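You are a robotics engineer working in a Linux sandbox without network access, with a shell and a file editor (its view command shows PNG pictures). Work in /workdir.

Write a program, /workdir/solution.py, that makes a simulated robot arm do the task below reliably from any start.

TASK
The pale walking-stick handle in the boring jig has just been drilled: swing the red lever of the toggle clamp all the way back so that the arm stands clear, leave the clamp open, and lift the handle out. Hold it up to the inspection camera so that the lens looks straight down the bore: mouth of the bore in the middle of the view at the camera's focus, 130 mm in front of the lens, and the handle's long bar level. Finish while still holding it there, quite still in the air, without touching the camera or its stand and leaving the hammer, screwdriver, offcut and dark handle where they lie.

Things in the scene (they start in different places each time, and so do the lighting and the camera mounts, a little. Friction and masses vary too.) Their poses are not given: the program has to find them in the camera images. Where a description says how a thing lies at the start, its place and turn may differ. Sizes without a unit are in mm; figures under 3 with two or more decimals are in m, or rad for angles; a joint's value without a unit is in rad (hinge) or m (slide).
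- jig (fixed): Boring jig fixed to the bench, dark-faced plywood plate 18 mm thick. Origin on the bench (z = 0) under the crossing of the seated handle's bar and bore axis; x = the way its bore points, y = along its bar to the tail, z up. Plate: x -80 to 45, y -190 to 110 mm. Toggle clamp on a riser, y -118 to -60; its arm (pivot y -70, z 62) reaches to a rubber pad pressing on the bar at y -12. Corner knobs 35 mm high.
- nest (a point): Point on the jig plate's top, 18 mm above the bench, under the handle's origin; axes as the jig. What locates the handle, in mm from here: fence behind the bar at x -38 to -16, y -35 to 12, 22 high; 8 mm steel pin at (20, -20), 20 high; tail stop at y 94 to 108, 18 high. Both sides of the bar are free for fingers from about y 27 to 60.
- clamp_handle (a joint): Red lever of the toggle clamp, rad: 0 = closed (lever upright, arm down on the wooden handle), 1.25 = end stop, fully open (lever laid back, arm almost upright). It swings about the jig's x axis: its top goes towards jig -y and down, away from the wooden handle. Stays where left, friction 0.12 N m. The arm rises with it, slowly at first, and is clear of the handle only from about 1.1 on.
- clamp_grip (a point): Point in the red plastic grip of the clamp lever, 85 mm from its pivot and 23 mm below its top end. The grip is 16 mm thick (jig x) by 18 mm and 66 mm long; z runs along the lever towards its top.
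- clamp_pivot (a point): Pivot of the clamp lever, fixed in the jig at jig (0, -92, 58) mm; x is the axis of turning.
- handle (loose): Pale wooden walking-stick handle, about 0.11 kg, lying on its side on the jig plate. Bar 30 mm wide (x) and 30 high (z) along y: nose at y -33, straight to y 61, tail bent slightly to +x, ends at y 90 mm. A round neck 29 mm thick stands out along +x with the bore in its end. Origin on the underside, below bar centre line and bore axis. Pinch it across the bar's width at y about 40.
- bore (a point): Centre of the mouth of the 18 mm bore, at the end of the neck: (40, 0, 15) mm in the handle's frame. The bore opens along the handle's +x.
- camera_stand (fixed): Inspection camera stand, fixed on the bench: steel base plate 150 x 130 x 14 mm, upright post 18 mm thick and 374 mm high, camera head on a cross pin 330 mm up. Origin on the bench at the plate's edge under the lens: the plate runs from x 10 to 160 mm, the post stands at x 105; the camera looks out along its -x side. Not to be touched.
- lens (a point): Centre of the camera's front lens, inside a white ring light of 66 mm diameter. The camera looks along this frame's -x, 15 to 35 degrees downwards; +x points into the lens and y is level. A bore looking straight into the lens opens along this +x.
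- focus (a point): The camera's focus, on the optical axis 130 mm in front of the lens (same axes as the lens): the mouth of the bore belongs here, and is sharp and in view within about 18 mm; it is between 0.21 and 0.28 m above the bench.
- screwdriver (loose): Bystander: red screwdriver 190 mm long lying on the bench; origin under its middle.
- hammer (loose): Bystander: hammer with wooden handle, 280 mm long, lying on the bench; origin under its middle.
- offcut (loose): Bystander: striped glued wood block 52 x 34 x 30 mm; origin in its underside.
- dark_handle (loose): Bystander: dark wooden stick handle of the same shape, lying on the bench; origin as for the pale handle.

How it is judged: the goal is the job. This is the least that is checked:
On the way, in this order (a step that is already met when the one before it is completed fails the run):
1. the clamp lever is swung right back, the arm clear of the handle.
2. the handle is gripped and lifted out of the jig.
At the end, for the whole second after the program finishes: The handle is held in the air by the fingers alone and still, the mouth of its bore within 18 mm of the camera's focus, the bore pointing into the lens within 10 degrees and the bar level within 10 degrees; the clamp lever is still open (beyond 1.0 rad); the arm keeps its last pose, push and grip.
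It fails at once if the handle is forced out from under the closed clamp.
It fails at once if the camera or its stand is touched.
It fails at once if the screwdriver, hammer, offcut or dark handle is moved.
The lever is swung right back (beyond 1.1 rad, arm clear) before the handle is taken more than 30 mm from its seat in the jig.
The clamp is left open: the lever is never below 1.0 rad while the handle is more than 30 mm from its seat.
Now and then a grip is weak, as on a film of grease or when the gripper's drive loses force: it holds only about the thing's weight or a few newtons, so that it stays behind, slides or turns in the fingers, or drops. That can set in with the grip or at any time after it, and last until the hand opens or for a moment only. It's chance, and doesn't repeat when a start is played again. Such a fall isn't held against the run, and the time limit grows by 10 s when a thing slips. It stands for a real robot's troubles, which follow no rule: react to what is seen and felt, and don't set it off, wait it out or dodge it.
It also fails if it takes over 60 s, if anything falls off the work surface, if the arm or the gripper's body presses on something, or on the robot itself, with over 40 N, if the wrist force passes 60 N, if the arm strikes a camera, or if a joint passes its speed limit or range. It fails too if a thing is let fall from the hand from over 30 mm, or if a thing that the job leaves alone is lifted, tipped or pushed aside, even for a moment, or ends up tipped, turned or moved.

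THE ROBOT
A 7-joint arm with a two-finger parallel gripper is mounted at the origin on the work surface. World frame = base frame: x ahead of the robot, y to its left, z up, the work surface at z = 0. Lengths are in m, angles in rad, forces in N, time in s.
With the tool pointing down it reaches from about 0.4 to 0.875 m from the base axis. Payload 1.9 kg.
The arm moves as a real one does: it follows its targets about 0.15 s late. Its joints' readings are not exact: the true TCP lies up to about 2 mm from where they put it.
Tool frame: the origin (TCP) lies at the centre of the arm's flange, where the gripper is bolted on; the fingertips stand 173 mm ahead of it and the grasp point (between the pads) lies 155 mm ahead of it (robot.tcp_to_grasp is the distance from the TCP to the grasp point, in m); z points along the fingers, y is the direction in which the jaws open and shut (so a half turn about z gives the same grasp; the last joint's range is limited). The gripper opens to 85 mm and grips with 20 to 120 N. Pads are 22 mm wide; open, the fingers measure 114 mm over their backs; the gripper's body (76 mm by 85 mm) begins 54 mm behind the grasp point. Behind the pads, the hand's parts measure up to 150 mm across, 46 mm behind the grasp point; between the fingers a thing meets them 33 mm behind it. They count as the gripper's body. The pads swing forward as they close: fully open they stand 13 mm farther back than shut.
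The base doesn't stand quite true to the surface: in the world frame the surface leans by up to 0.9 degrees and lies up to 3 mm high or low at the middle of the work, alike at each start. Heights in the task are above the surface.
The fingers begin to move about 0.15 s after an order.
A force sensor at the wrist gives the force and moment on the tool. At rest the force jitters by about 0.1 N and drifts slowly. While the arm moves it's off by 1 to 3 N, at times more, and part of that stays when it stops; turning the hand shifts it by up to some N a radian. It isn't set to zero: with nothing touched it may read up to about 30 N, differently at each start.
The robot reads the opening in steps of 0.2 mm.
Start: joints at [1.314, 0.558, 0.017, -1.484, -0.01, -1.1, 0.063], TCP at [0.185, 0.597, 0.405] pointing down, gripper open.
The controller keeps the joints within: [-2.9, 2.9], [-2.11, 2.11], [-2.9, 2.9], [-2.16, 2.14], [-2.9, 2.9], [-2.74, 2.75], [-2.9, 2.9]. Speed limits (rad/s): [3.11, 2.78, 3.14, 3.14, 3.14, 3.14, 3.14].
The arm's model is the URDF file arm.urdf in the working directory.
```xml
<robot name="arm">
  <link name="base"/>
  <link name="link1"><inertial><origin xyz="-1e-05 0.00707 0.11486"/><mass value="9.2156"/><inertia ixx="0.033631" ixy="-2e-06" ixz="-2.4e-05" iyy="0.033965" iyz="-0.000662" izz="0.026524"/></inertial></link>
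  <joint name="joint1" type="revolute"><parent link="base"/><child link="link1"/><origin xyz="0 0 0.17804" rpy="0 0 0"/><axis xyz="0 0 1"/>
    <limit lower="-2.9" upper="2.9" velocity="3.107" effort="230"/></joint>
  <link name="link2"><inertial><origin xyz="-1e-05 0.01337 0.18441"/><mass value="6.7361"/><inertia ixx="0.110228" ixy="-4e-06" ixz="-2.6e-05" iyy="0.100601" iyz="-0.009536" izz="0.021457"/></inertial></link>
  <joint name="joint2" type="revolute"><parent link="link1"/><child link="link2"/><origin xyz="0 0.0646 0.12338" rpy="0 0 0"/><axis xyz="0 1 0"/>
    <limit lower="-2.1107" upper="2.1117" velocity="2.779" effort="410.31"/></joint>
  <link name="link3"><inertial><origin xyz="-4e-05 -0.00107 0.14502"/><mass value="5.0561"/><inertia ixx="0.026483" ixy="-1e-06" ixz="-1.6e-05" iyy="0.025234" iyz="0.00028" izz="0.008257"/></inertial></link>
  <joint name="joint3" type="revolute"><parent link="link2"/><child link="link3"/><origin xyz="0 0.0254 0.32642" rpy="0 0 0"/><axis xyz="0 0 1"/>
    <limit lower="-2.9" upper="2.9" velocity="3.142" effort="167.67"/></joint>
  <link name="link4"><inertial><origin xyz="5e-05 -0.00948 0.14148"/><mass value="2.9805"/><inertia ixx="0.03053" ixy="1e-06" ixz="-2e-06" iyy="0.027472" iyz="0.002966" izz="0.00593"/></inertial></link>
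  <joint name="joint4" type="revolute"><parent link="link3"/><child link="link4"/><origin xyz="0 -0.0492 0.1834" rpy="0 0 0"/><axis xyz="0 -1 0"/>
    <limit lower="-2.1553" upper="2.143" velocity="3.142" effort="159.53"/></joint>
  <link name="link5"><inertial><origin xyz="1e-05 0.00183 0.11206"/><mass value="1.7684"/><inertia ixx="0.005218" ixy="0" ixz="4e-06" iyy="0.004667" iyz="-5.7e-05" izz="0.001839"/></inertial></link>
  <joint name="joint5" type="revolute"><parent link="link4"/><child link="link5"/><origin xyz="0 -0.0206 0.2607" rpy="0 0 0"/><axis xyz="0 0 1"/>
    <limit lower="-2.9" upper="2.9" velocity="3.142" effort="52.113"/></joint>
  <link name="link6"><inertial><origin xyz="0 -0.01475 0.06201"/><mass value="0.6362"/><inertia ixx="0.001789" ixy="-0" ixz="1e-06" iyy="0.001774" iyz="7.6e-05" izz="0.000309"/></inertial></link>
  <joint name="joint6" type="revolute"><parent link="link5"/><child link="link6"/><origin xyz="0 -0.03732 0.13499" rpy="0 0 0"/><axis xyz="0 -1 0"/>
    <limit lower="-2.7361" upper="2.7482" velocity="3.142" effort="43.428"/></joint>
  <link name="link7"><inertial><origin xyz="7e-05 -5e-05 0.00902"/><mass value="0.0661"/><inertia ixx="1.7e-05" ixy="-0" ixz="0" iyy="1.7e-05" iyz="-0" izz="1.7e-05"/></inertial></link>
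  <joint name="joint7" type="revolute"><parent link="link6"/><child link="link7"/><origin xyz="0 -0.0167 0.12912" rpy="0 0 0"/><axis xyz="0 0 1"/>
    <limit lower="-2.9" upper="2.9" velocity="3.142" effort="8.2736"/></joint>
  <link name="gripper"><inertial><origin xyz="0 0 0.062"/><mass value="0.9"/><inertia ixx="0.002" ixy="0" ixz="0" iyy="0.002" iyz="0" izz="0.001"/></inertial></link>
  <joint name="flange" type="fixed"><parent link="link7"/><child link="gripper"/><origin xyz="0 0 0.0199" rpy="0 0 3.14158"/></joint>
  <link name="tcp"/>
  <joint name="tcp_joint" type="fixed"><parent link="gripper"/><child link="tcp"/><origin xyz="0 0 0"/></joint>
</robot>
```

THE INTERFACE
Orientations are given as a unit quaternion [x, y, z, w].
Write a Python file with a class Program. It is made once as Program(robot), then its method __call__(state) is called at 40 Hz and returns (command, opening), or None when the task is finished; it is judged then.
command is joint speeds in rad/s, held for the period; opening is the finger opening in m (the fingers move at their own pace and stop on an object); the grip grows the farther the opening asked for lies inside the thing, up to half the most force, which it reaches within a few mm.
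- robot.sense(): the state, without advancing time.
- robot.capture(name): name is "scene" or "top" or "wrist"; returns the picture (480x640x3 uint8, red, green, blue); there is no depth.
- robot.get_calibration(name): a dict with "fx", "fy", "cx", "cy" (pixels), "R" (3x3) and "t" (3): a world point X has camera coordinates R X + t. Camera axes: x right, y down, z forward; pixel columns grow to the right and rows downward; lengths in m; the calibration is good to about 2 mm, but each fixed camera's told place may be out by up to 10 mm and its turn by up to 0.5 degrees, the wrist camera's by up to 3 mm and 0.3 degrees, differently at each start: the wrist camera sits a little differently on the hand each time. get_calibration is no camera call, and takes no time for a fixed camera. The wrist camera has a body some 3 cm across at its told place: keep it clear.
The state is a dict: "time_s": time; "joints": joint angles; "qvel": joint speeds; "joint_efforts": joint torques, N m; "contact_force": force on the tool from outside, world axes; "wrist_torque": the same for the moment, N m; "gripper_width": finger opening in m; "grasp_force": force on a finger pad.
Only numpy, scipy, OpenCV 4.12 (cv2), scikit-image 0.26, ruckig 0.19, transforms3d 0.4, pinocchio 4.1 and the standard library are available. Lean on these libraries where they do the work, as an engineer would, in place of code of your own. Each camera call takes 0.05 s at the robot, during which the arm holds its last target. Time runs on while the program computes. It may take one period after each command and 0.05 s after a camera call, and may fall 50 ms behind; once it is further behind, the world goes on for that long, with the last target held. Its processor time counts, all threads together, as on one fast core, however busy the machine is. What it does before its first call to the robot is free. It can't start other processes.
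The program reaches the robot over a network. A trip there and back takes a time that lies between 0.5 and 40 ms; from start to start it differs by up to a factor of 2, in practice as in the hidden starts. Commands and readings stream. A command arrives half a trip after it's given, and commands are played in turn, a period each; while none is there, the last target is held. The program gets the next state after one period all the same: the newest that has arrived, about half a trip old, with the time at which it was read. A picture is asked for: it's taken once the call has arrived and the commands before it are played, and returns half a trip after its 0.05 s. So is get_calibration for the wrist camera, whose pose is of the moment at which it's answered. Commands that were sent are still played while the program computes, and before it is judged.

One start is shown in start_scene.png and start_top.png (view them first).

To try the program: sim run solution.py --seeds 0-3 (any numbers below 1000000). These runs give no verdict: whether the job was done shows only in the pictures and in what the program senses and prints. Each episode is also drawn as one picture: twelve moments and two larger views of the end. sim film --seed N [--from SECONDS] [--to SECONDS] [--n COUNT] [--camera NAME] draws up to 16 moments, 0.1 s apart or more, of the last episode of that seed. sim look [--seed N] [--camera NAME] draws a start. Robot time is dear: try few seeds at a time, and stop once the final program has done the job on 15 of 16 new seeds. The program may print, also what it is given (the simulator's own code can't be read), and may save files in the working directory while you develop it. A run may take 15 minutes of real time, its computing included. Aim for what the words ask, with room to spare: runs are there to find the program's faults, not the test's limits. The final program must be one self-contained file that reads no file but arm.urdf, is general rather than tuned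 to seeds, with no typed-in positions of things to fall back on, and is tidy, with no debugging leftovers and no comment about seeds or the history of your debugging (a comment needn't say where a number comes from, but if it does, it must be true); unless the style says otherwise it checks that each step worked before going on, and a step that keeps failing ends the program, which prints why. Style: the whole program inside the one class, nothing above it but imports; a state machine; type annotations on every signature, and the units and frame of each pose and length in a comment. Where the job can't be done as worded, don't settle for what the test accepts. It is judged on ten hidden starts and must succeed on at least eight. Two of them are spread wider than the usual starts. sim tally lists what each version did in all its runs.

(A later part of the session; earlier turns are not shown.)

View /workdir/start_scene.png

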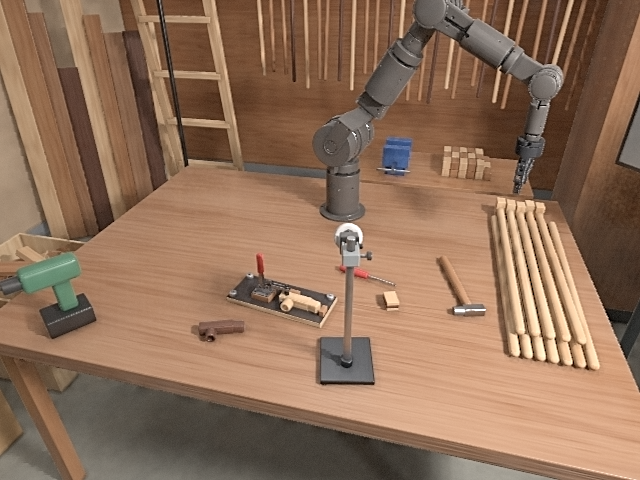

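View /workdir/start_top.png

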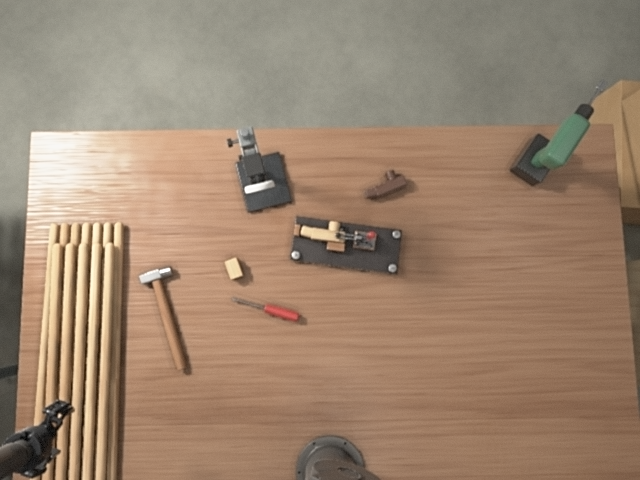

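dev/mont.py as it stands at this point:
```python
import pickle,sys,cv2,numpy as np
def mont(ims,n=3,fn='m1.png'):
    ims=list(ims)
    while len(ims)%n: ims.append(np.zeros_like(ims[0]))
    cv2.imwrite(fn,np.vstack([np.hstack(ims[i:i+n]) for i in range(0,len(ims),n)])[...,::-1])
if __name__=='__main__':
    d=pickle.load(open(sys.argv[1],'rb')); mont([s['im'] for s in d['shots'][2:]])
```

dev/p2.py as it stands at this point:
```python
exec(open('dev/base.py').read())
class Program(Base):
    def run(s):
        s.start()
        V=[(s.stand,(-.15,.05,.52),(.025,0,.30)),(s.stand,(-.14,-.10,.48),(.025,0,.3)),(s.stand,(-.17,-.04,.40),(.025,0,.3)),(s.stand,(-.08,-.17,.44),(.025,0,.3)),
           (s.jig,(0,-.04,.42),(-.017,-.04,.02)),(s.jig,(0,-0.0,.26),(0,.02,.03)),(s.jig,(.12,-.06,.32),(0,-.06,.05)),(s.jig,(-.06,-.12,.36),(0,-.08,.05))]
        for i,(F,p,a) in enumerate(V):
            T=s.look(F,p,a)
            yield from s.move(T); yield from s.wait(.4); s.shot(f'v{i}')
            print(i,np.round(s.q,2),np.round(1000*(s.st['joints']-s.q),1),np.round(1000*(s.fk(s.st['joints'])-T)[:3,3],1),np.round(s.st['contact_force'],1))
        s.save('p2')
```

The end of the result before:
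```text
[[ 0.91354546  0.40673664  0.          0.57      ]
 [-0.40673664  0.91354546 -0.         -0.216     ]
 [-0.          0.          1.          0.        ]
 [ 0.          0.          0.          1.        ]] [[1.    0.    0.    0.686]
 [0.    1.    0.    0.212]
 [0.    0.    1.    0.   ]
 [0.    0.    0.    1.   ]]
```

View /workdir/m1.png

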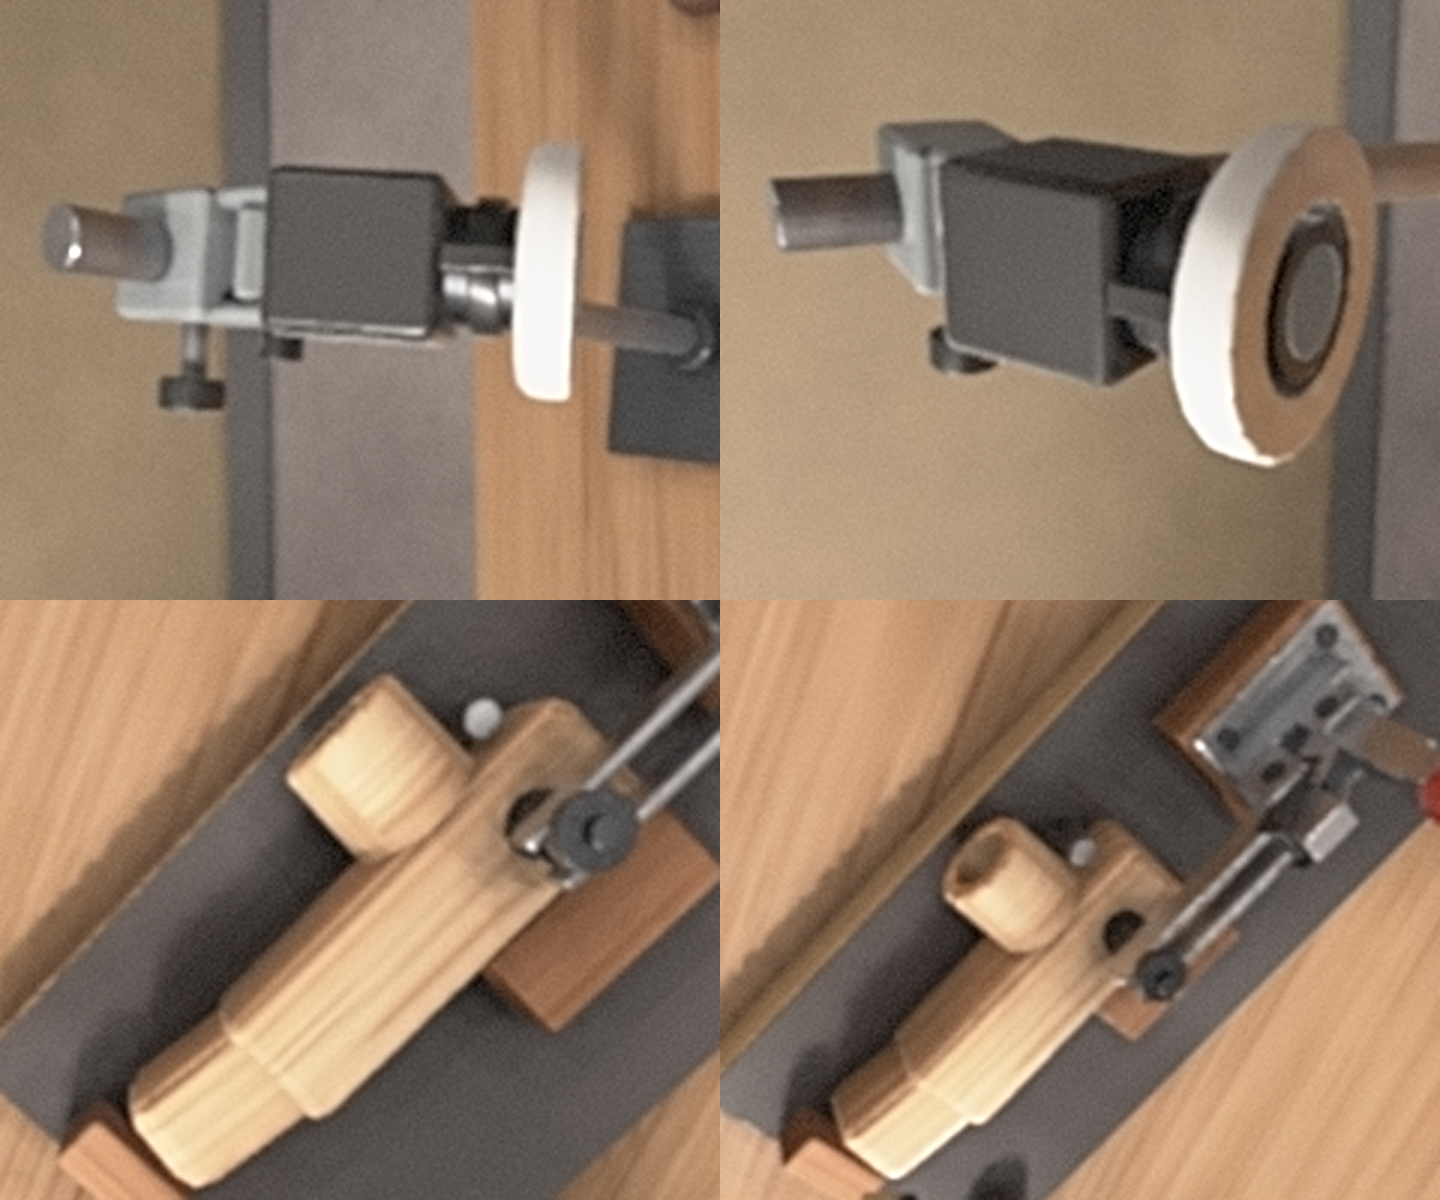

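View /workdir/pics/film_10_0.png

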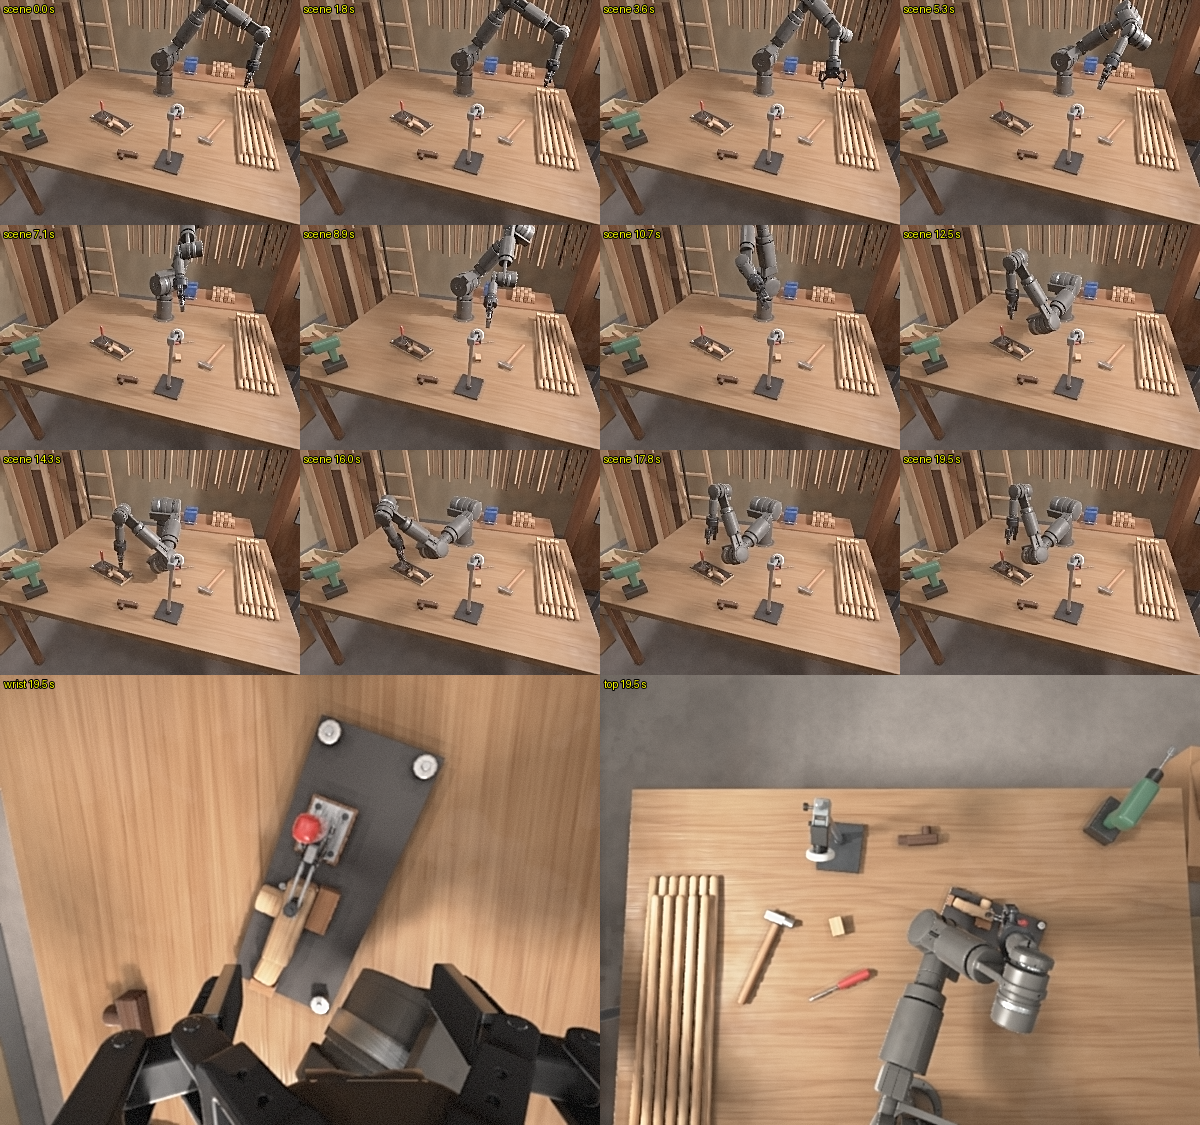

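```bash
cd /workdir; cat > dev/reach.py <<'E'
exec(open('dev/base.py').read())
from scipy.optimize import least_squares
b=Base(None); lo=b.m.lowerPositionLimit+.06; hi=b.m.upperPositionLimit-.06
def solve(T,q0=None):
    a=np.arctan2(T[1,3],T[0,3]); ref=np.array([a,.4,0,-1.7,0,-.9,1.5]); w=np.array([.3,.3,1,1,.5,.3,.2])*.003
    def f(q):
        C=b.fk(q); return np.r_[C[:3,3]-T[:3,3],.3*pin.log3(C[:3,:3]@T[:3,:3].T),w*(q-ref)]
    r=least_squares(f,ref,bounds=(lo,hi)); return r.x,np.linalg.norm(r.fun[:6])
G=pose((0,0,-.155))
for x,y,yaw in[(.42,-.11,0),(.42,0,0),(.38,0,0),(.38,-.1,.5),(.45,0,.5),(.45,0,-.5),(.68,-.25,.5),(.68,-.25,-.5)]:
    J=pose((x,y,0),(0,0,yaw))
    for nm,T in[('g0',J@pose((0,.042,.04))@DOWN@G),('g20',J@pose((0,.042,.04),(-.35,0,0))@DOWN@G),('lever',J@pose((0,-.065,.168))@DOWN@G)]:
        q,e=solve(T);print(x,y,yaw,nm,np.round(q,2),round(e*1e3,1))
for x,y,yaw,p in[(.64,.1,0,.61),(.64,.1,0,.26),(.64,.1,.4,.61),(.58,.1,0,.61),(.58,.29,0,.61),(.72,.2,.2,.61),(.72,.2,.2,.26),(.68,.15,.2,.44)]:
    H=pose((x,y,0),(0,0,yaw))@pose((.08,0,.33),(0,-p,0))@pose((-.078-.17,0,-.015))
    for l in(0,.17,.35,.52):
        q,e=solve(H@pose((0,.042,.022),(-l,0,0))@DOWN@G);print(x,y,yaw,p,l,np.round(q,2),round(e*1e3,1))
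E
python dev/reach.py
```

```text
0.42 -0.11 0 g0 [ 0.1   0.68 -0.25 -2.1   0.41 -0.41  1.1 ] 0.0
0.42 -0.11 0 g20 [ 0.55  0.87 -0.54 -2.09  0.19 -0.32  1.55] 0.0
0.42 -0.11 0 lever [-0.27  0.41 -0.06 -2.02  0.04 -0.71  1.21] 0.0
0.42 0 0 g0 [ 0.37  0.69 -0.27 -2.1   0.44 -0.41  1.32] 0.0
0.42 0 0 g20 [ 0.69  0.8  -0.39 -2.1  -0.1  -0.42  2.06] 0.0
0.42 0 0 lever [-0.01  0.37 -0.08 -2.09  0.05 -0.68  1.45] 0.0
0.38 0 0 g0 [ 0.59  0.81 -0.61 -2.1   0.94 -0.54  0.85] 0.1
0.38 0 0 g20 [ 0.88  0.91 -0.63 -2.1   0.4  -0.43  1.62] 0.1
0.38 0 0 lever [ 0.28  0.42 -0.46 -2.1   0.29 -0.68  1.2 ] 0.1
0.38 -0.1 0.5 g0 [ 0.43  0.94 -0.84 -2.1   1.19 -0.71 -0.17] 0.2
0.38 -0.1 0.5 g20 [ 0.81  1.5  -1.39 -2.1   1.62 -1.05 -0.21] 36.2
0.38 -0.1 0.5 lever [-0.24  0.39 -0.06 -2.06  0.04 -0.7   0.75] 0.0
0.45 0 0.5 g0 [ 0.31  0.68 -0.21 -2.1   0.34 -0.4   0.91] 0.0
0.45 0 0.5 g20 [ 0.84  0.9  -0.62 -2.1   0.52 -0.26  0.99] 0.1
0.45 0 0.5 lever [-0.02  0.45 -0.04 -1.95  0.03 -0.75  1.  ] 0.0
0.45 0 -0.5 g0 [ 0.22  0.68 -0.1  -2.03  0.14 -0.44  2.08] 0.0
0.45 0 -0.5 g20 [ 0.4   0.79 -0.14 -1.9  -0.22 -0.72  2.55] 0.0
0.45 0 -0.5 lever [ 0.02  0.37 -0.09 -2.09  0.05 -0.68  1.96] 0.0
0.68 -0.25 0.5 g0 [-0.31  0.89  0.09 -1.44 -0.09 -0.81  0.88] 0.0
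0.68 -0.25 0.5 g20 [-0.05  0.88 -0.15 -1.67 -0.41 -0.41  1.3 ] 0.0
0.68 -0.25 0.5 lever [-0.45  0.88  0.18 -1.07 -0.15 -1.2   0.79] 0.0
0.68 -0.25 -0.5 g0 [-0.3   0.95  0.1  -1.3  -0.1  -0.89  1.89] 0.0
0.68 -0.25 -0.5 g20 [-0.14  1.03  0.04 -1.23 -0.41 -1.06  2.19] 0.0
0.68 -0.25 -0.5 lever [-0.45  0.78  0.11 -1.28 -0.08 -1.08  1.73] 0.0
0.64 0.1 0 0.61 0 [ 0.94  0.53 -0.62 -2.1   0.71 -0.05  1.34] 0.1
0.64 0.1 0 0.61 0.17 [ 1.18  0.71 -0.81 -2.1   0.12 -0.09  2.12] 0.0
0.64 0.1 0 0.61 0.35 [ 1.26  0.82 -0.86 -2.07 -0.29 -0.22  2.63] 0.0
0.64 0.1 0 0.61 0.52 [ 1.28  0.88 -0.83 -2.   -0.44 -0.41  2.84] 0.0
0.64 0.1 0 0.26 0 [ 0.49  0.22 -0.08 -2.   -0.13 -0.68  2.08] 0.0
0.64 0.1 0 0.26 0.17 [ 0.6   0.27 -0.1  -1.98 -0.36 -0.78  2.34] 0.0
0.64 0.1 0 0.26 0.35 [ 0.68  0.33 -0.1  -1.95 -0.51 -0.91  2.53] 0.0
0.64 0.1 0 0.26 0.52 [ 0.75  0.41 -0.11 -1.91 -0.61 -1.05  2.65] 0.0
0.64 0.1 0.4 0.61 0 [ 0.51  0.46 -0.6  -2.1   1.48 -0.46 -0.12] 0.2
0.64 0.1 0.4 0.61 0.17 [ 0.81  0.57 -0.85 -2.1   1.66 -0.37 -0.12] 0.3
0.64 0.1 0.4 0.61 0.35 [ 0.99  0.64 -0.92 -2.1   1.76 -0.18 -0.07] 0.4
0.64 0.1 0.4 0.61 0.52 [ 1.19  0.8  -0.94 -2.1   1.07  0.01  0.86] 0.1
0.58 0.1 0 0.61 0 [ 1.28  0.98 -1.36 -2.1   1.66 -0.7   0.58] 8.3
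0.58 0.1 0 0.61 0.17 [ 1.37  0.81 -1.06 -2.1   0.99 -0.23  1.32] 0.1
0.58 0.1 0 0.61 0.35 [ 1.45  0.91 -1.02 -2.1   0.31 -0.25  2.14] 0.1
0.58 0.1 0 0.61 0.52 [ 1.44  0.9  -0.91 -2.1  -0.3  -0.39  2.79] 0.1
0.58 0.29 0 0.61 0 [ 1.47  0.71 -0.75 -2.03 -0.15 -0.16  2.66] 0.0
0.58 0.29 0 0.61 0.17 [ 1.5   0.77 -0.75 -1.94 -0.28 -0.38  2.84] 0.0
0.58 0.29 0 0.61 0.35 [ 1.52  0.87 -0.77 -1.82 -0.23 -0.61  2.84] 0.0
0.58 0.29 0 0.61 0.52 [ 1.52  0.97 -0.78 -1.69 -0.2  -0.81  2.84] 0.0
0.72 0.2 0.2 0.61 0 [ 0.74  0.54 -0.34 -1.99  0.12 -0.05  1.75] 0.0
0.72 0.2 0.2 0.61 0.17 [ 1.02  0.7  -0.63 -1.94 -0.06 -0.1   2.1 ] 0.0
0.72 0.2 0.2 0.61 0.35 [ 1.16  0.82 -0.75 -1.91 -0.36 -0.2   2.51] 0.0
0.72 0.2 0.2 0.61 0.52 [ 1.18  0.86 -0.71 -1.87 -0.64 -0.39  2.84] 0.0
0.72 0.2 0.2 0.26 0 [ 0.48  0.37 -0.03 -1.78 -0.08 -0.74  1.87] 0.0
0.72 0.2 0.2 0.26 0.17 [ 0.59  0.4  -0.07 -1.78 -0.31 -0.8   2.12] 0.0
0.72 0.2 0.2 0.26 0.35 [ 0.68  0.45 -0.09 -1.76 -0.5  -0.9   2.33] 0.0
0.72 0.2 0.2 0.26 0.52 [ 0.75  0.51 -0.09 -1.73 -0.63 -1.02  2.48] 0.0
0.68 0.15 0.2 0.44 0 [ 0.54  0.33 -0.16 -2.07 -0.1  -0.32  1.86] 0.0
0.68 0.15 0.2 0.44 0.17 [ 0.72  0.38 -0.27 -2.08 -0.54 -0.37  2.37] 0.0
0.68 0.15 0.2 0.44 0.35 [ 0.77  0.42 -0.23 -2.08 -0.85 -0.53  2.73] 0.0
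0.68 0.15 0.2 0.44 0.52 [ 0.89  0.51 -0.3  -2.02 -0.88 -0.68  2.84] 0.0
```

```bash
cd /workdir; cat > dev/base2.py <<'E'
exec(open('dev/base.py').read())
from scipy.optimize import least_squares
from scipy.interpolate import CubicSpline
import ruckig
class Base2(Base):
    def solve(s,T,ref,q0=None):
        lo=s.m.lowerPositionLimit+.05; hi=s.m.upperPositionLimit-.05
        w=np.array([.3,.3,1,1,.5,.3,.2])*.003
        def f(q):
            C=s.fk(q); return np.r_[C[:3,3]-T[:3,3],.3*pin.log3(C[:3,:3]@T[:3,:3].T),w*(q-ref)]
        def j(q):
            J=pin.computeFrameJacobian(s.m,s.d,q,s.f,pin.LOCAL_WORLD_ALIGNED); return np.r_[J[:3],.3*J[3:],np.diag(w)]
        r=least_squares(f,np.clip(ref if q0 is None else q0,lo,hi),j,bounds=(lo,hi),max_nfev=60,xtol=1e-5,ftol=1e-5,gtol=1e-12); return r.x,np.linalg.norm(r.fun[:6])
    def goal(s,T):
        return s.solve(T,np.array([np.arctan2(T[1,3],T[0,3]),.4,0,-1.7,0,-.9,1.5]))
    def move(s,T,v=.4,free=True,guard=None):
        A=s.fk(s.q); rv=pin.log3(T[:3,:3]@A[:3,:3].T); dp=T[:3,3]-A[:3,3]
        qg=(s.goal(T) if free else s.solve(T,s.q))[0]
        n=int(3+np.linalg.norm(dp)/.04+np.linalg.norm(rv)/.2); Q=[s.q]
        for u in np.arange(1,n+1)/n:
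            B=np.eye(4);B[:3,3]=A[:3,3]+u*dp;B[:3,:3]=pin.exp3(u*rv)@A[:3,:3]
            Q.append(s.solve(B,s.q+u*(qg-s.q),Q[-1])[0])
        yield from s.follow(Q,v,guard)
    def follow(s,Q,v,guard=None):
        Q=np.array(Q);P=np.array([(s.fk(q)@[0,0,.155,1])[:3] for q in Q])
        t=np.r_[0,np.cumsum(np.maximum(np.linalg.norm(np.diff(P,axis=0),axis=1)/v,np.abs(np.diff(Q,axis=0)).max(1)/1.4)+1e-4)]
        sp=CubicSpline(t,Q)
        otg=ruckig.Ruckig(1,DT);i=ruckig.InputParameter(1);o=ruckig.OutputParameter(1)
        i.target_position=[t[-1]];i.max_velocity=[1];i.max_acceleration=[3];i.max_jerk=[15]
        res=ruckig.Result.Working; s.hit=False
        while res==ruckig.Result.Working:
            if guard and guard(): s.hit=True; return
            res=otg.update(i,o);o.pass_to_input(i)
            yield (sp(o.new_position[0])-s.q)/DT
    def settle(s):
        for k in range(40):
            yield np.zeros(7)
            if k>6 and np.abs(s.st['qvel']).max()<.01: break
E
cat > dev/p3.py <<'E'
exec(open('dev/base2.py').read())
class Program(Base2):
    def run(s):
        s.start()
        V=[s.look(s.stand,(-.03,.22,.47),(.04,0,.25),(1,0,.5)),s.look(s.stand,(-.11,0,.53),(.04,0,.27)),
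           s.jig@pose((0,-.01,.43))@DOWN,s.jig@pose((0.07,-.03,.36))@DOWN]
        for i,T in enumerate(V):
            t=s.st['time_s']
            yield from s.move(T); yield from s.settle(); s.shot(f'v{i}')
            print(i,s.st['time_s']-t,np.round(s.q,2),np.round(1000*(s.st['joints']-s.q),1),np.round(1000*(s.fk(s.st['joints'])-T)[:3,3],1),np.round(s.st['contact_force'],1))
        s.save('p3')
E
sim run dev/p3.py --seeds 6-8; python -c "
import sys;sys.path.insert(0,'dev')
from mont import *
import glob
mont([s['im'] for f in sorted(glob.glob('data/p3_*')) for s in pickle.load(open(f,'rb'))['shots'][2:]],4)"
```

View /workdir/m1.png

```text
seed 6: ran (9.24 s, 0.96 s of it while the program computed)
  peaks (forces smoothed over 0.04 s; joint_speed as a share of its limit): {'wrist_N': 1.52, 'joint_speed': 0.41}
  printed:
    0 3.1917 [ 0.93  0.47 -0.09 -1.76 -0.97 -1.14  1.15] [ 1.4 -2.5  0.7  1.3  0.6  1.  -0.3] [-0.6  1.   1.6] [-3.4 10.2  2.2]
    1 1.5583 [ 0.53  0.2  -0.04 -1.75 -0.27 -0.69  1.85] [ 0.9  0.3 -1.2 -1.9 -1.5 -1.  -0. ] [-0.4 -0.5 -0.9] [-4.3  8.3  1.5]
    2 1.9583000000000004 [-0.18  0.22 -0.04 -1.94  0.01 -0.98  1.21] [ 1.1 -2.9  1.3  1.1  2.1  0.7  0.3] [0.5 1.1 1.5] [-4.6  8.8  1.1]
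    3 1.1749999999999998 [-0.19  0.43 -0.02 -1.85  0.01 -0.86  1.21] [-0.2 -1.2 -1.5 -1.2 -1.7 -0.7 -0.6] [-0.9 -0.8  0.4] [-4.6  8.7  1.7]
seed 7: ran (9.44 s, 0.96 s of it while the program computed)
  peaks (forces smoothed over 0.04 s; joint_speed as a share of its limit): {'wrist_N': 1.3, 'joint_speed': 0.43}
  printed:
    0 3.2167 [ 0.83  0.63 -0.04 -1.46 -0.84 -1.42  1.19] [ 2.  -3.7 -1.1 -1.   1.   1.3 -0.6] [-1.1  0.1  1.9] [ 1.9 -7.8  0.9]
    1 1.8333 [ 0.58  0.26 -0.05 -1.7  -0.47 -0.82  2.33] [ 0.4  0.3  1.1  2.2 -1.6 -1.  -0. ] [0.4 0.9 0.9] [ 0.9 -8.   0.7]
    2 1.9249999999999998 [-0.15  0.56  0.08 -1.41 -0.04 -1.18  1.37] [ 1.3 -2.4 -0.6 -0.4  0.1  0.5  0.2] [-0.3  0.6  1.4] [ 1.1 -8.4  1.4]
    3 1.1082999999999998 [-0.17  0.74  0.12 -1.26 -0.09 -1.15  1.39] [-0.1 -1.  -0.4  0.2  2.  -1.  -0.6] [-0.2  0.   0.7] [ 1.3 -8.2  0.8]
seed 8: ran (9.92 s, 0.95 s of it while the program computed)
  peaks (forces smoothed over 0.04 s; joint_speed as a share of its limit): {'wrist_N': 1.09, 'joint_speed': 0.44}
  printed:
    0 3.0833 [ 0.99  0.79  0.03 -1.14 -0.75 -1.74  1.28] [ 1.1 -2.4 -0.5  0.   0.4  0.4 -0.1] [-0.6  0.   1.7] [-0.5  1.5  5.8]
    1 2.0584000000000002 [ 0.88  0.33 -0.04 -1.61 -0.56 -1.02  2.71] [-0.   0.1  1.1  2.1  0.2 -0.9 -0. ] [0.  0.8 0.7] [0.9 2.9 6.8]
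    2 2.2583 [-0.01  0.34 -0.   -1.76  0.   -1.03  1.  ] [ 0.8 -2.6 -1.1 -1.1 -1.5  1.   0.3] [-0.6 -0.3  1. ] [-0.2  2.6  6.4]
    3 1.1582999999999988 [ 0.01  0.53  0.02 -1.67 -0.01 -0.95  1.05] [-1.  -1.  -0.3  0.3  1.9 -0.7 -0.4] [-0.2 -0.5  0.6] [-0.1  3.1  6.7]
seed 6 drawn, picture: /workdir/pics/film_13_6.png
seed 7 drawn, picture: /workdir/pics/film_13_7.png
seed 8 drawn, picture: /workdir/pics/film_13_8.png
3 run
```

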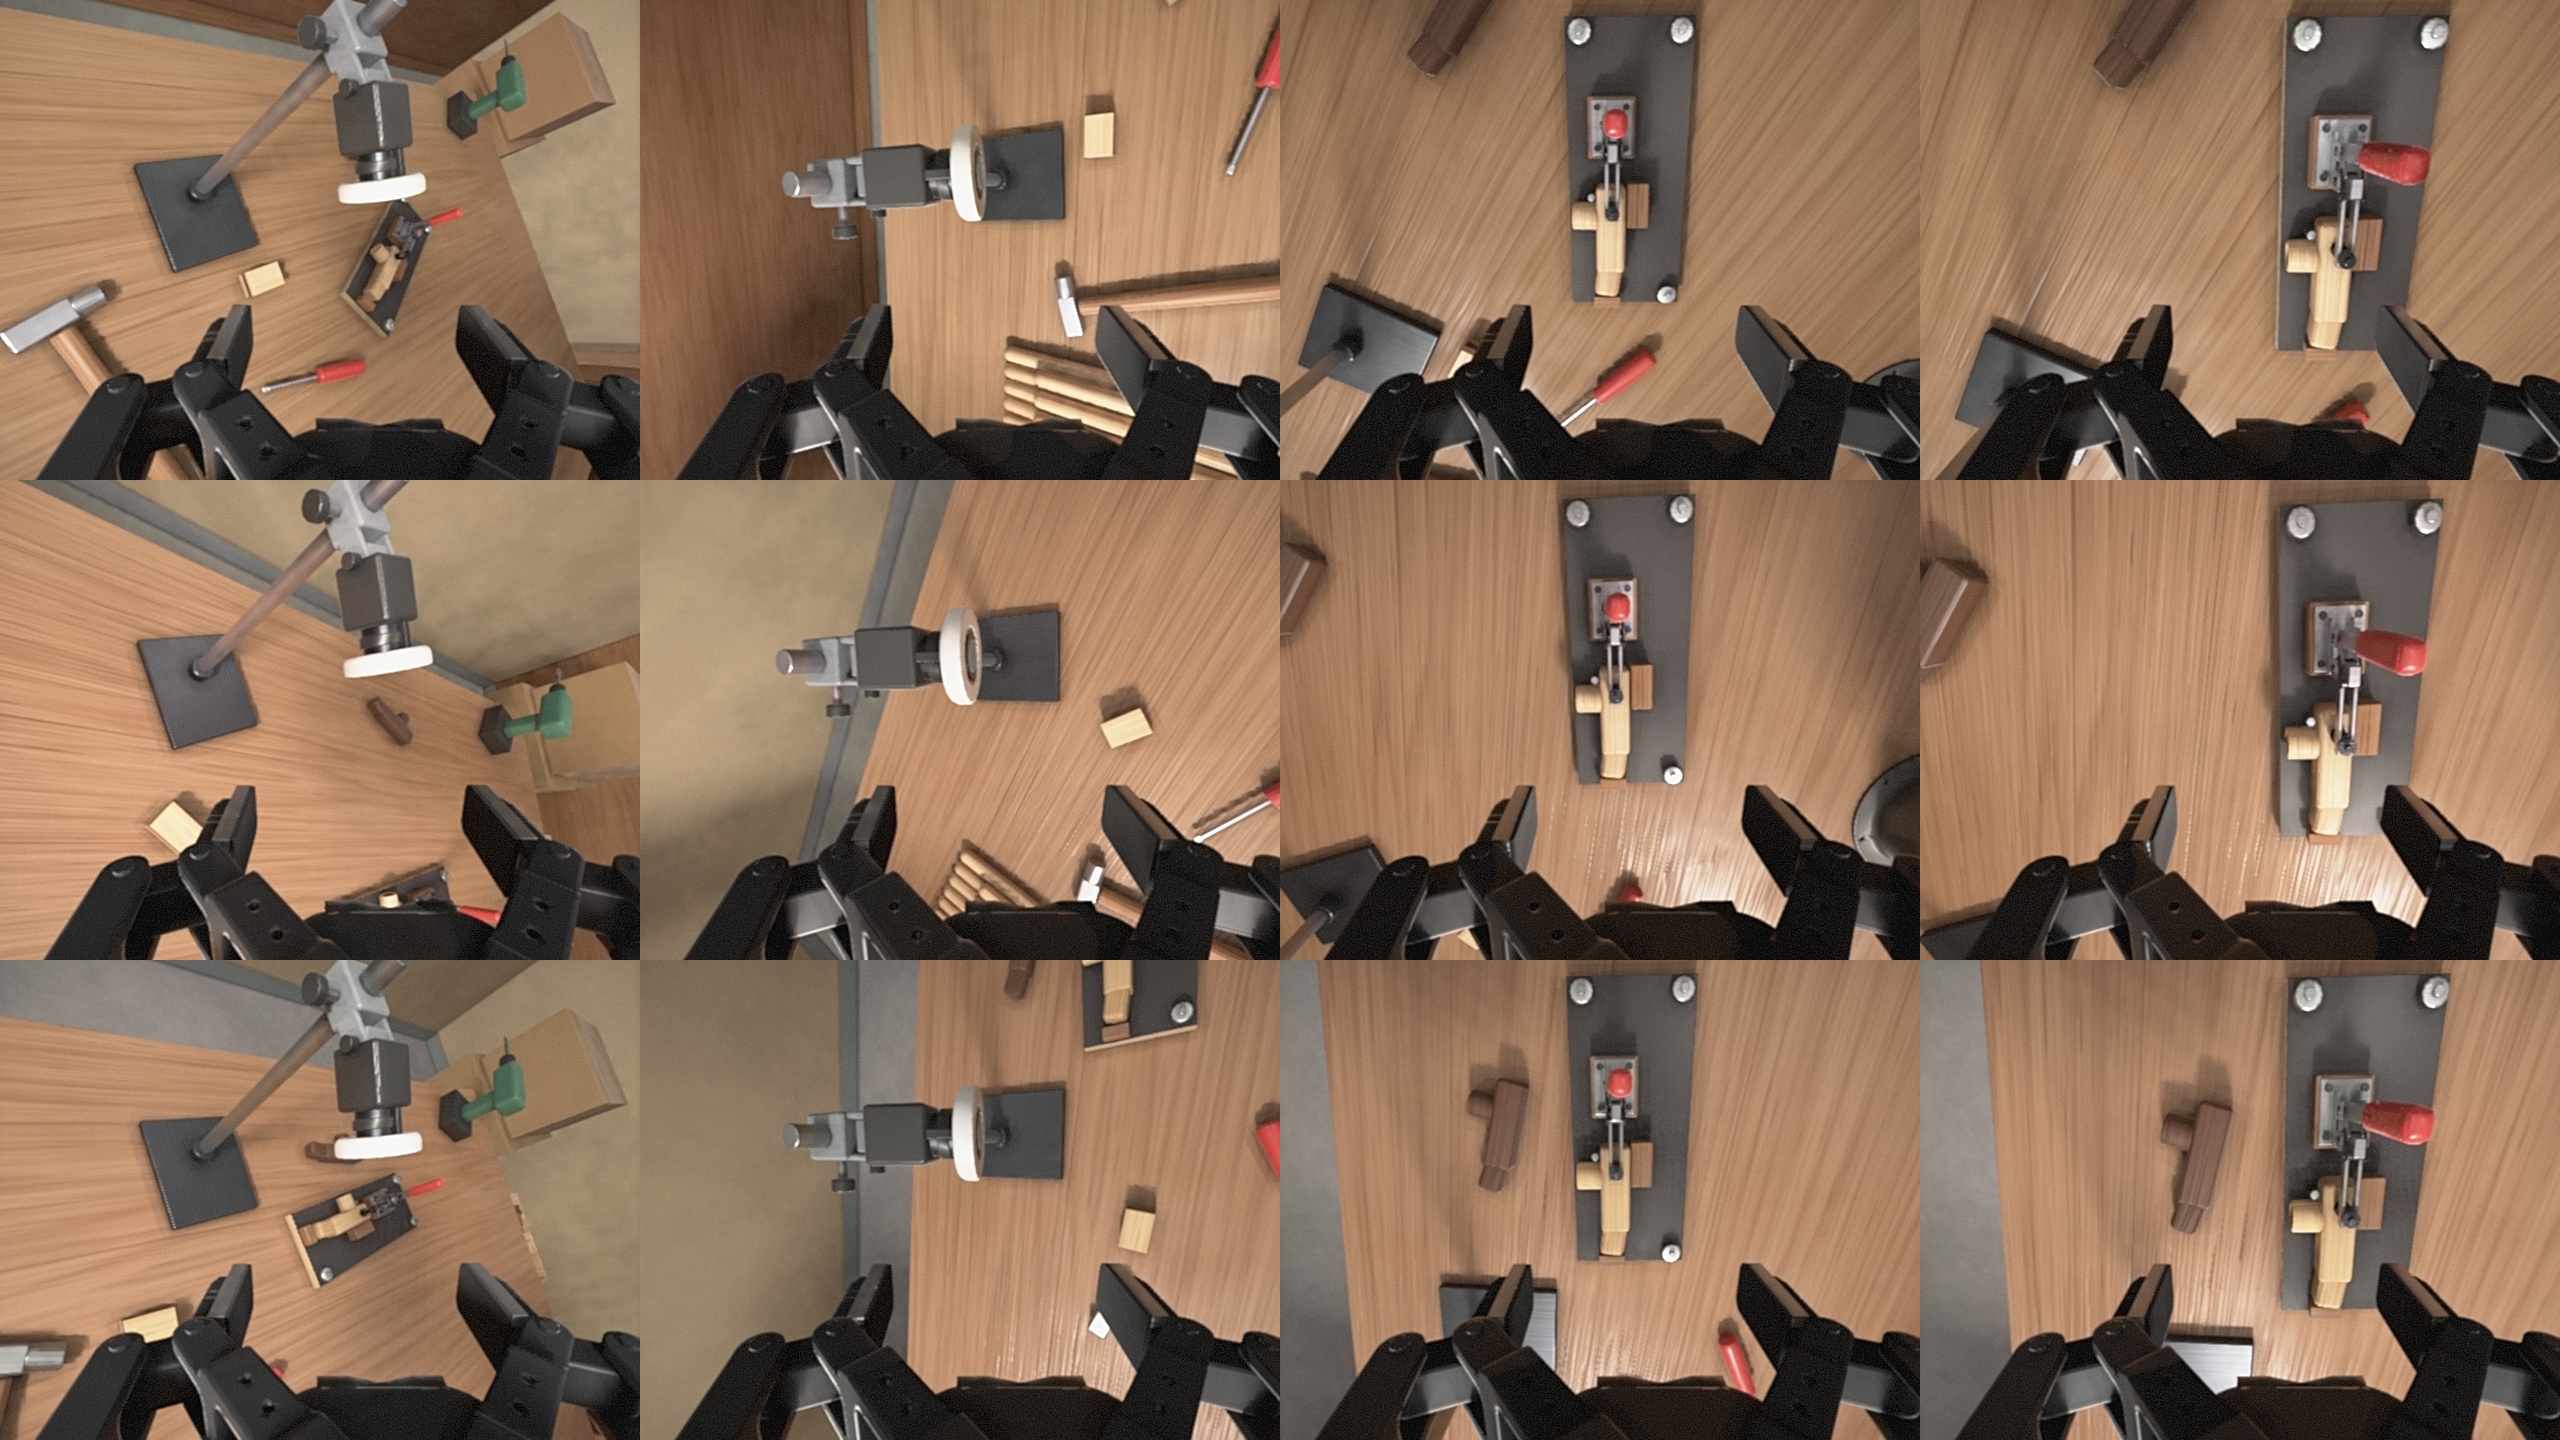

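```bash
cd /workdir; cat > dev/fit.py <<'E'
import numpy as np, cv2, pickle, glob, sys, time, itertools
sys.path.insert(0,'dev')
from mont import mont
from scipy.optimize import least_squares
from scipy.spatial.transform import Rotation as Rot
def pose(p=(0,0,0),r=(0,0,0)):
    T=np.eye(4);T[:3,:3]=Rot.from_euler('xyz',r).as_matrix();T[:3,3]=p;return T
def project(c,P):
    Q=P@c['R'].T+c['t']; return np.stack([c['fx']*Q[...,0]/Q[...,2]+c['cx'],c['fy']*Q[...,1]/Q[...,2]+c['cy']],-1)
def ap(T,P): return P@T[:3,:3].T+T[:3,3]
def box(x,y,z): return np.array(list(itertools.product(x,y,z)),float)/1000
def cyl(x,r,n=24):
    a=np.linspace(0,2*np.pi,n,endpoint=False); return np.array([(k,r*np.cos(t),r*np.sin(t)) for k in x for t in a])/1000
def cues(im):
    r,g,b=cv2.split(np.log(cv2.GaussianBlur(im.astype(np.float32),(0,0),.8)+12))
    return dict(grey=(b-r)*2-.5*g,white=b*1.5,red=(r-g)*1.5,pale=g+2*(g-b)*0,dark=-r)
def outline(c,parts,step=5):
    U=[project(c,P).astype(np.float32) for P in parts]; H=[cv2.convexHull(u,returnPoints=False).ravel() for u in U]; out=[]
    for k,(u,h) in enumerate(zip(U,H)):
        a,b=h,np.roll(h,-1); d=u[b]-u[a]; L=np.linalg.norm(d,axis=1); cum=np.r_[0,np.cumsum(L)]
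        s=np.arange(step/2,cum[-1],step); e=np.searchsorted(cum,s)-1; f=((s-cum[e])/L[e])[:,None]
        p=u[a[e]]*(1-f)+u[b[e]]*f; n=np.c_[d[e,1],-d[e,0]]/L[e,None]
        ok=(p>4).all(1)&(p<(635,475)).all(1)
        for m in range(len(parts)):
            if m!=k:
                v=U[m][H[m]];dv=np.roll(v,-1,0)-v;nv=np.c_[dv[:,1],-dv[:,0]]/np.linalg.norm(dv,axis=1)[:,None]
                ok&=((p@nv.T-(v*nv).sum(1)).max(1)>2)
        out.append((a[e][ok],b[e][ok],f[ok],p[ok],n[ok]))
    return out
def fit(views,model,names,x0,sig,reach=(14,8,4,3)):
    x=np.array(x0,float);x0=x.copy()
    for R in reach:
        parts=model(x); M=[]; tot=0
        for c,cu in views:
            for k,(a,b,f,p,n) in enumerate(outline(c,parts)):
                if not len(a) or names[k] is None: continue
                t=np.arange(-R-1,R+1.1,.5); g=p[:,None]+t[None,:,None]*n[:,None]; tg=np.c_[-n[:,1],n[:,0]][:,None]
                pr=sum(cv2.remap(cu[names[k]],*[(g+o*tg)[...,i].astype(np.float32) for i in(0,1)],cv2.INTER_LINEAR,borderMode=cv2.BORDER_REPLICATE) for o in(-1.5,0,1.5))/3
                st=pr[:,:-4]-pr[:,4:]; t=t[2:-2]; j=np.argmax(st*np.exp(-.5*(t/R)**2),1); v=st[np.arange(len(j)),j]
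                w=np.clip(v/.3,0,1)
                M.append((c,k,a,b,f,p+t[j,None]*n,n,w))
        def res(x):
            P=model(x)
            return np.concatenate([w*((project(c,P[k][a]*(1-f)+P[k][b]*f)-q)*n).sum(1) for c,k,a,b,f,q,n,w in M]+[(x-x0)/sig])
        r=least_squares(res,x,loss='cauchy',f_scale=R/4,x_scale=sig,max_nfev=8);x=r.x
    w=np.concatenate([m[-1] for m in M]); e=r.fun[:len(w)]
    return x,np.mean(w*(np.abs(e)<1.5*w+1e-9))
def draw(im,c,parts,z=1,roi=None):
    im=cv2.resize(im,None,fx=z,fy=z,interpolation=cv2.INTER_CUBIC)
    for a,b,f,p,n in outline(c,parts,3):
        for u in p: cv2.circle(im,tuple(((u+.5)*z-.5).round().astype(int).tolist()),1 if z>2 else 0,(0,255,255),-1)
    return im if roi is None else im[roi[1]*z:roi[3]*z,roi[0]*z:roi[2]*z]
E
cat > dev/f1.py <<'E'
from fit import *
np.set_printoptions(precision=4,suppress=True,linewidth=150)
out=[]
for fn in sorted(glob.glob('data/p3_*'))+glob.glob('data/p2_*'):
    d=pickle.load(open(fn,'rb')); S=d['shots'][2:4]; V=[(s['c'],cues(s['im'])) for s in S]
    T=d['stand']; pl=box((10,160),(-65,65),(0,14))
    t=time.process_time()
    x,sc=fit(V,lambda x:[ap(T@pose(x[:3],(0,0,x[3])),pl)],['grey'],[0,0,0,0],np.array([.01,.01,.003,.05]))
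    T=T@pose(x[:3],(0,0,x[3])); print(fn,x,sc,time.process_time()-t)
    ring=lambda x:[ap(T@pose(x[:3],(0,-x[3],x[4])),cyl((0,x[5]*1000),x[6]*1000))]
    best=max((fit(V,ring,['white'],[.08-.078*np.cos(a),0,.33-.078*np.sin(a),a,0,.012,.033],np.array([.01,.01,.01,.2,.02,.003,.002]),(14,8,4,3,3)) for a in(.26,.44,.6)),key=lambda r:r[1])
    print(best)
    for s in S: out.append(draw(s['im'],s['c'],ring(best[0])+[ap(T,pl)],2,(110,30,480,290)))
mont(out,2)
E
python dev/f1.py
```

View /workdir/m1.png

```text
data/p3_0.0009.pkl [ 0.0082 -0.0043 -0.0034  0.0678] 0.51404136 0.019900494999999907
(array([-0.0091,  0.0039,  0.3329,  0.3514,  0.0304,  0.0066,  0.0298]), np.float32(0.5027132))
data/p3_0.0150.pkl [ 0.0121 -0.0026 -0.0019  0.0336] 0.55918396 0.016086762999999893
(array([-0.006 ,  0.0016,  0.3095,  0.26  ,  0.0089,  0.0143,  0.0317]), np.float32(0.7911796))
data/p3_0.0349.pkl [ 0.0092 -0.0036 -0.0055  0.014 ] 0.48637187 0.0166182829999999
(array([-0.0043,  0.0136,  0.3219,  0.3712,  0.0701,  0.0076,  0.0336]), np.float32(0.72766256))
data/p2_0.0337.pkl [ 0.0068  0.0039 -0.0138 -0.0914] 0.8134904 0.017080333000000003
(array([ 0.0037, -0.0016,  0.292 ,  0.5752,  0.0074,  0.0134,  0.0348]), np.float32(0.7361673))
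```

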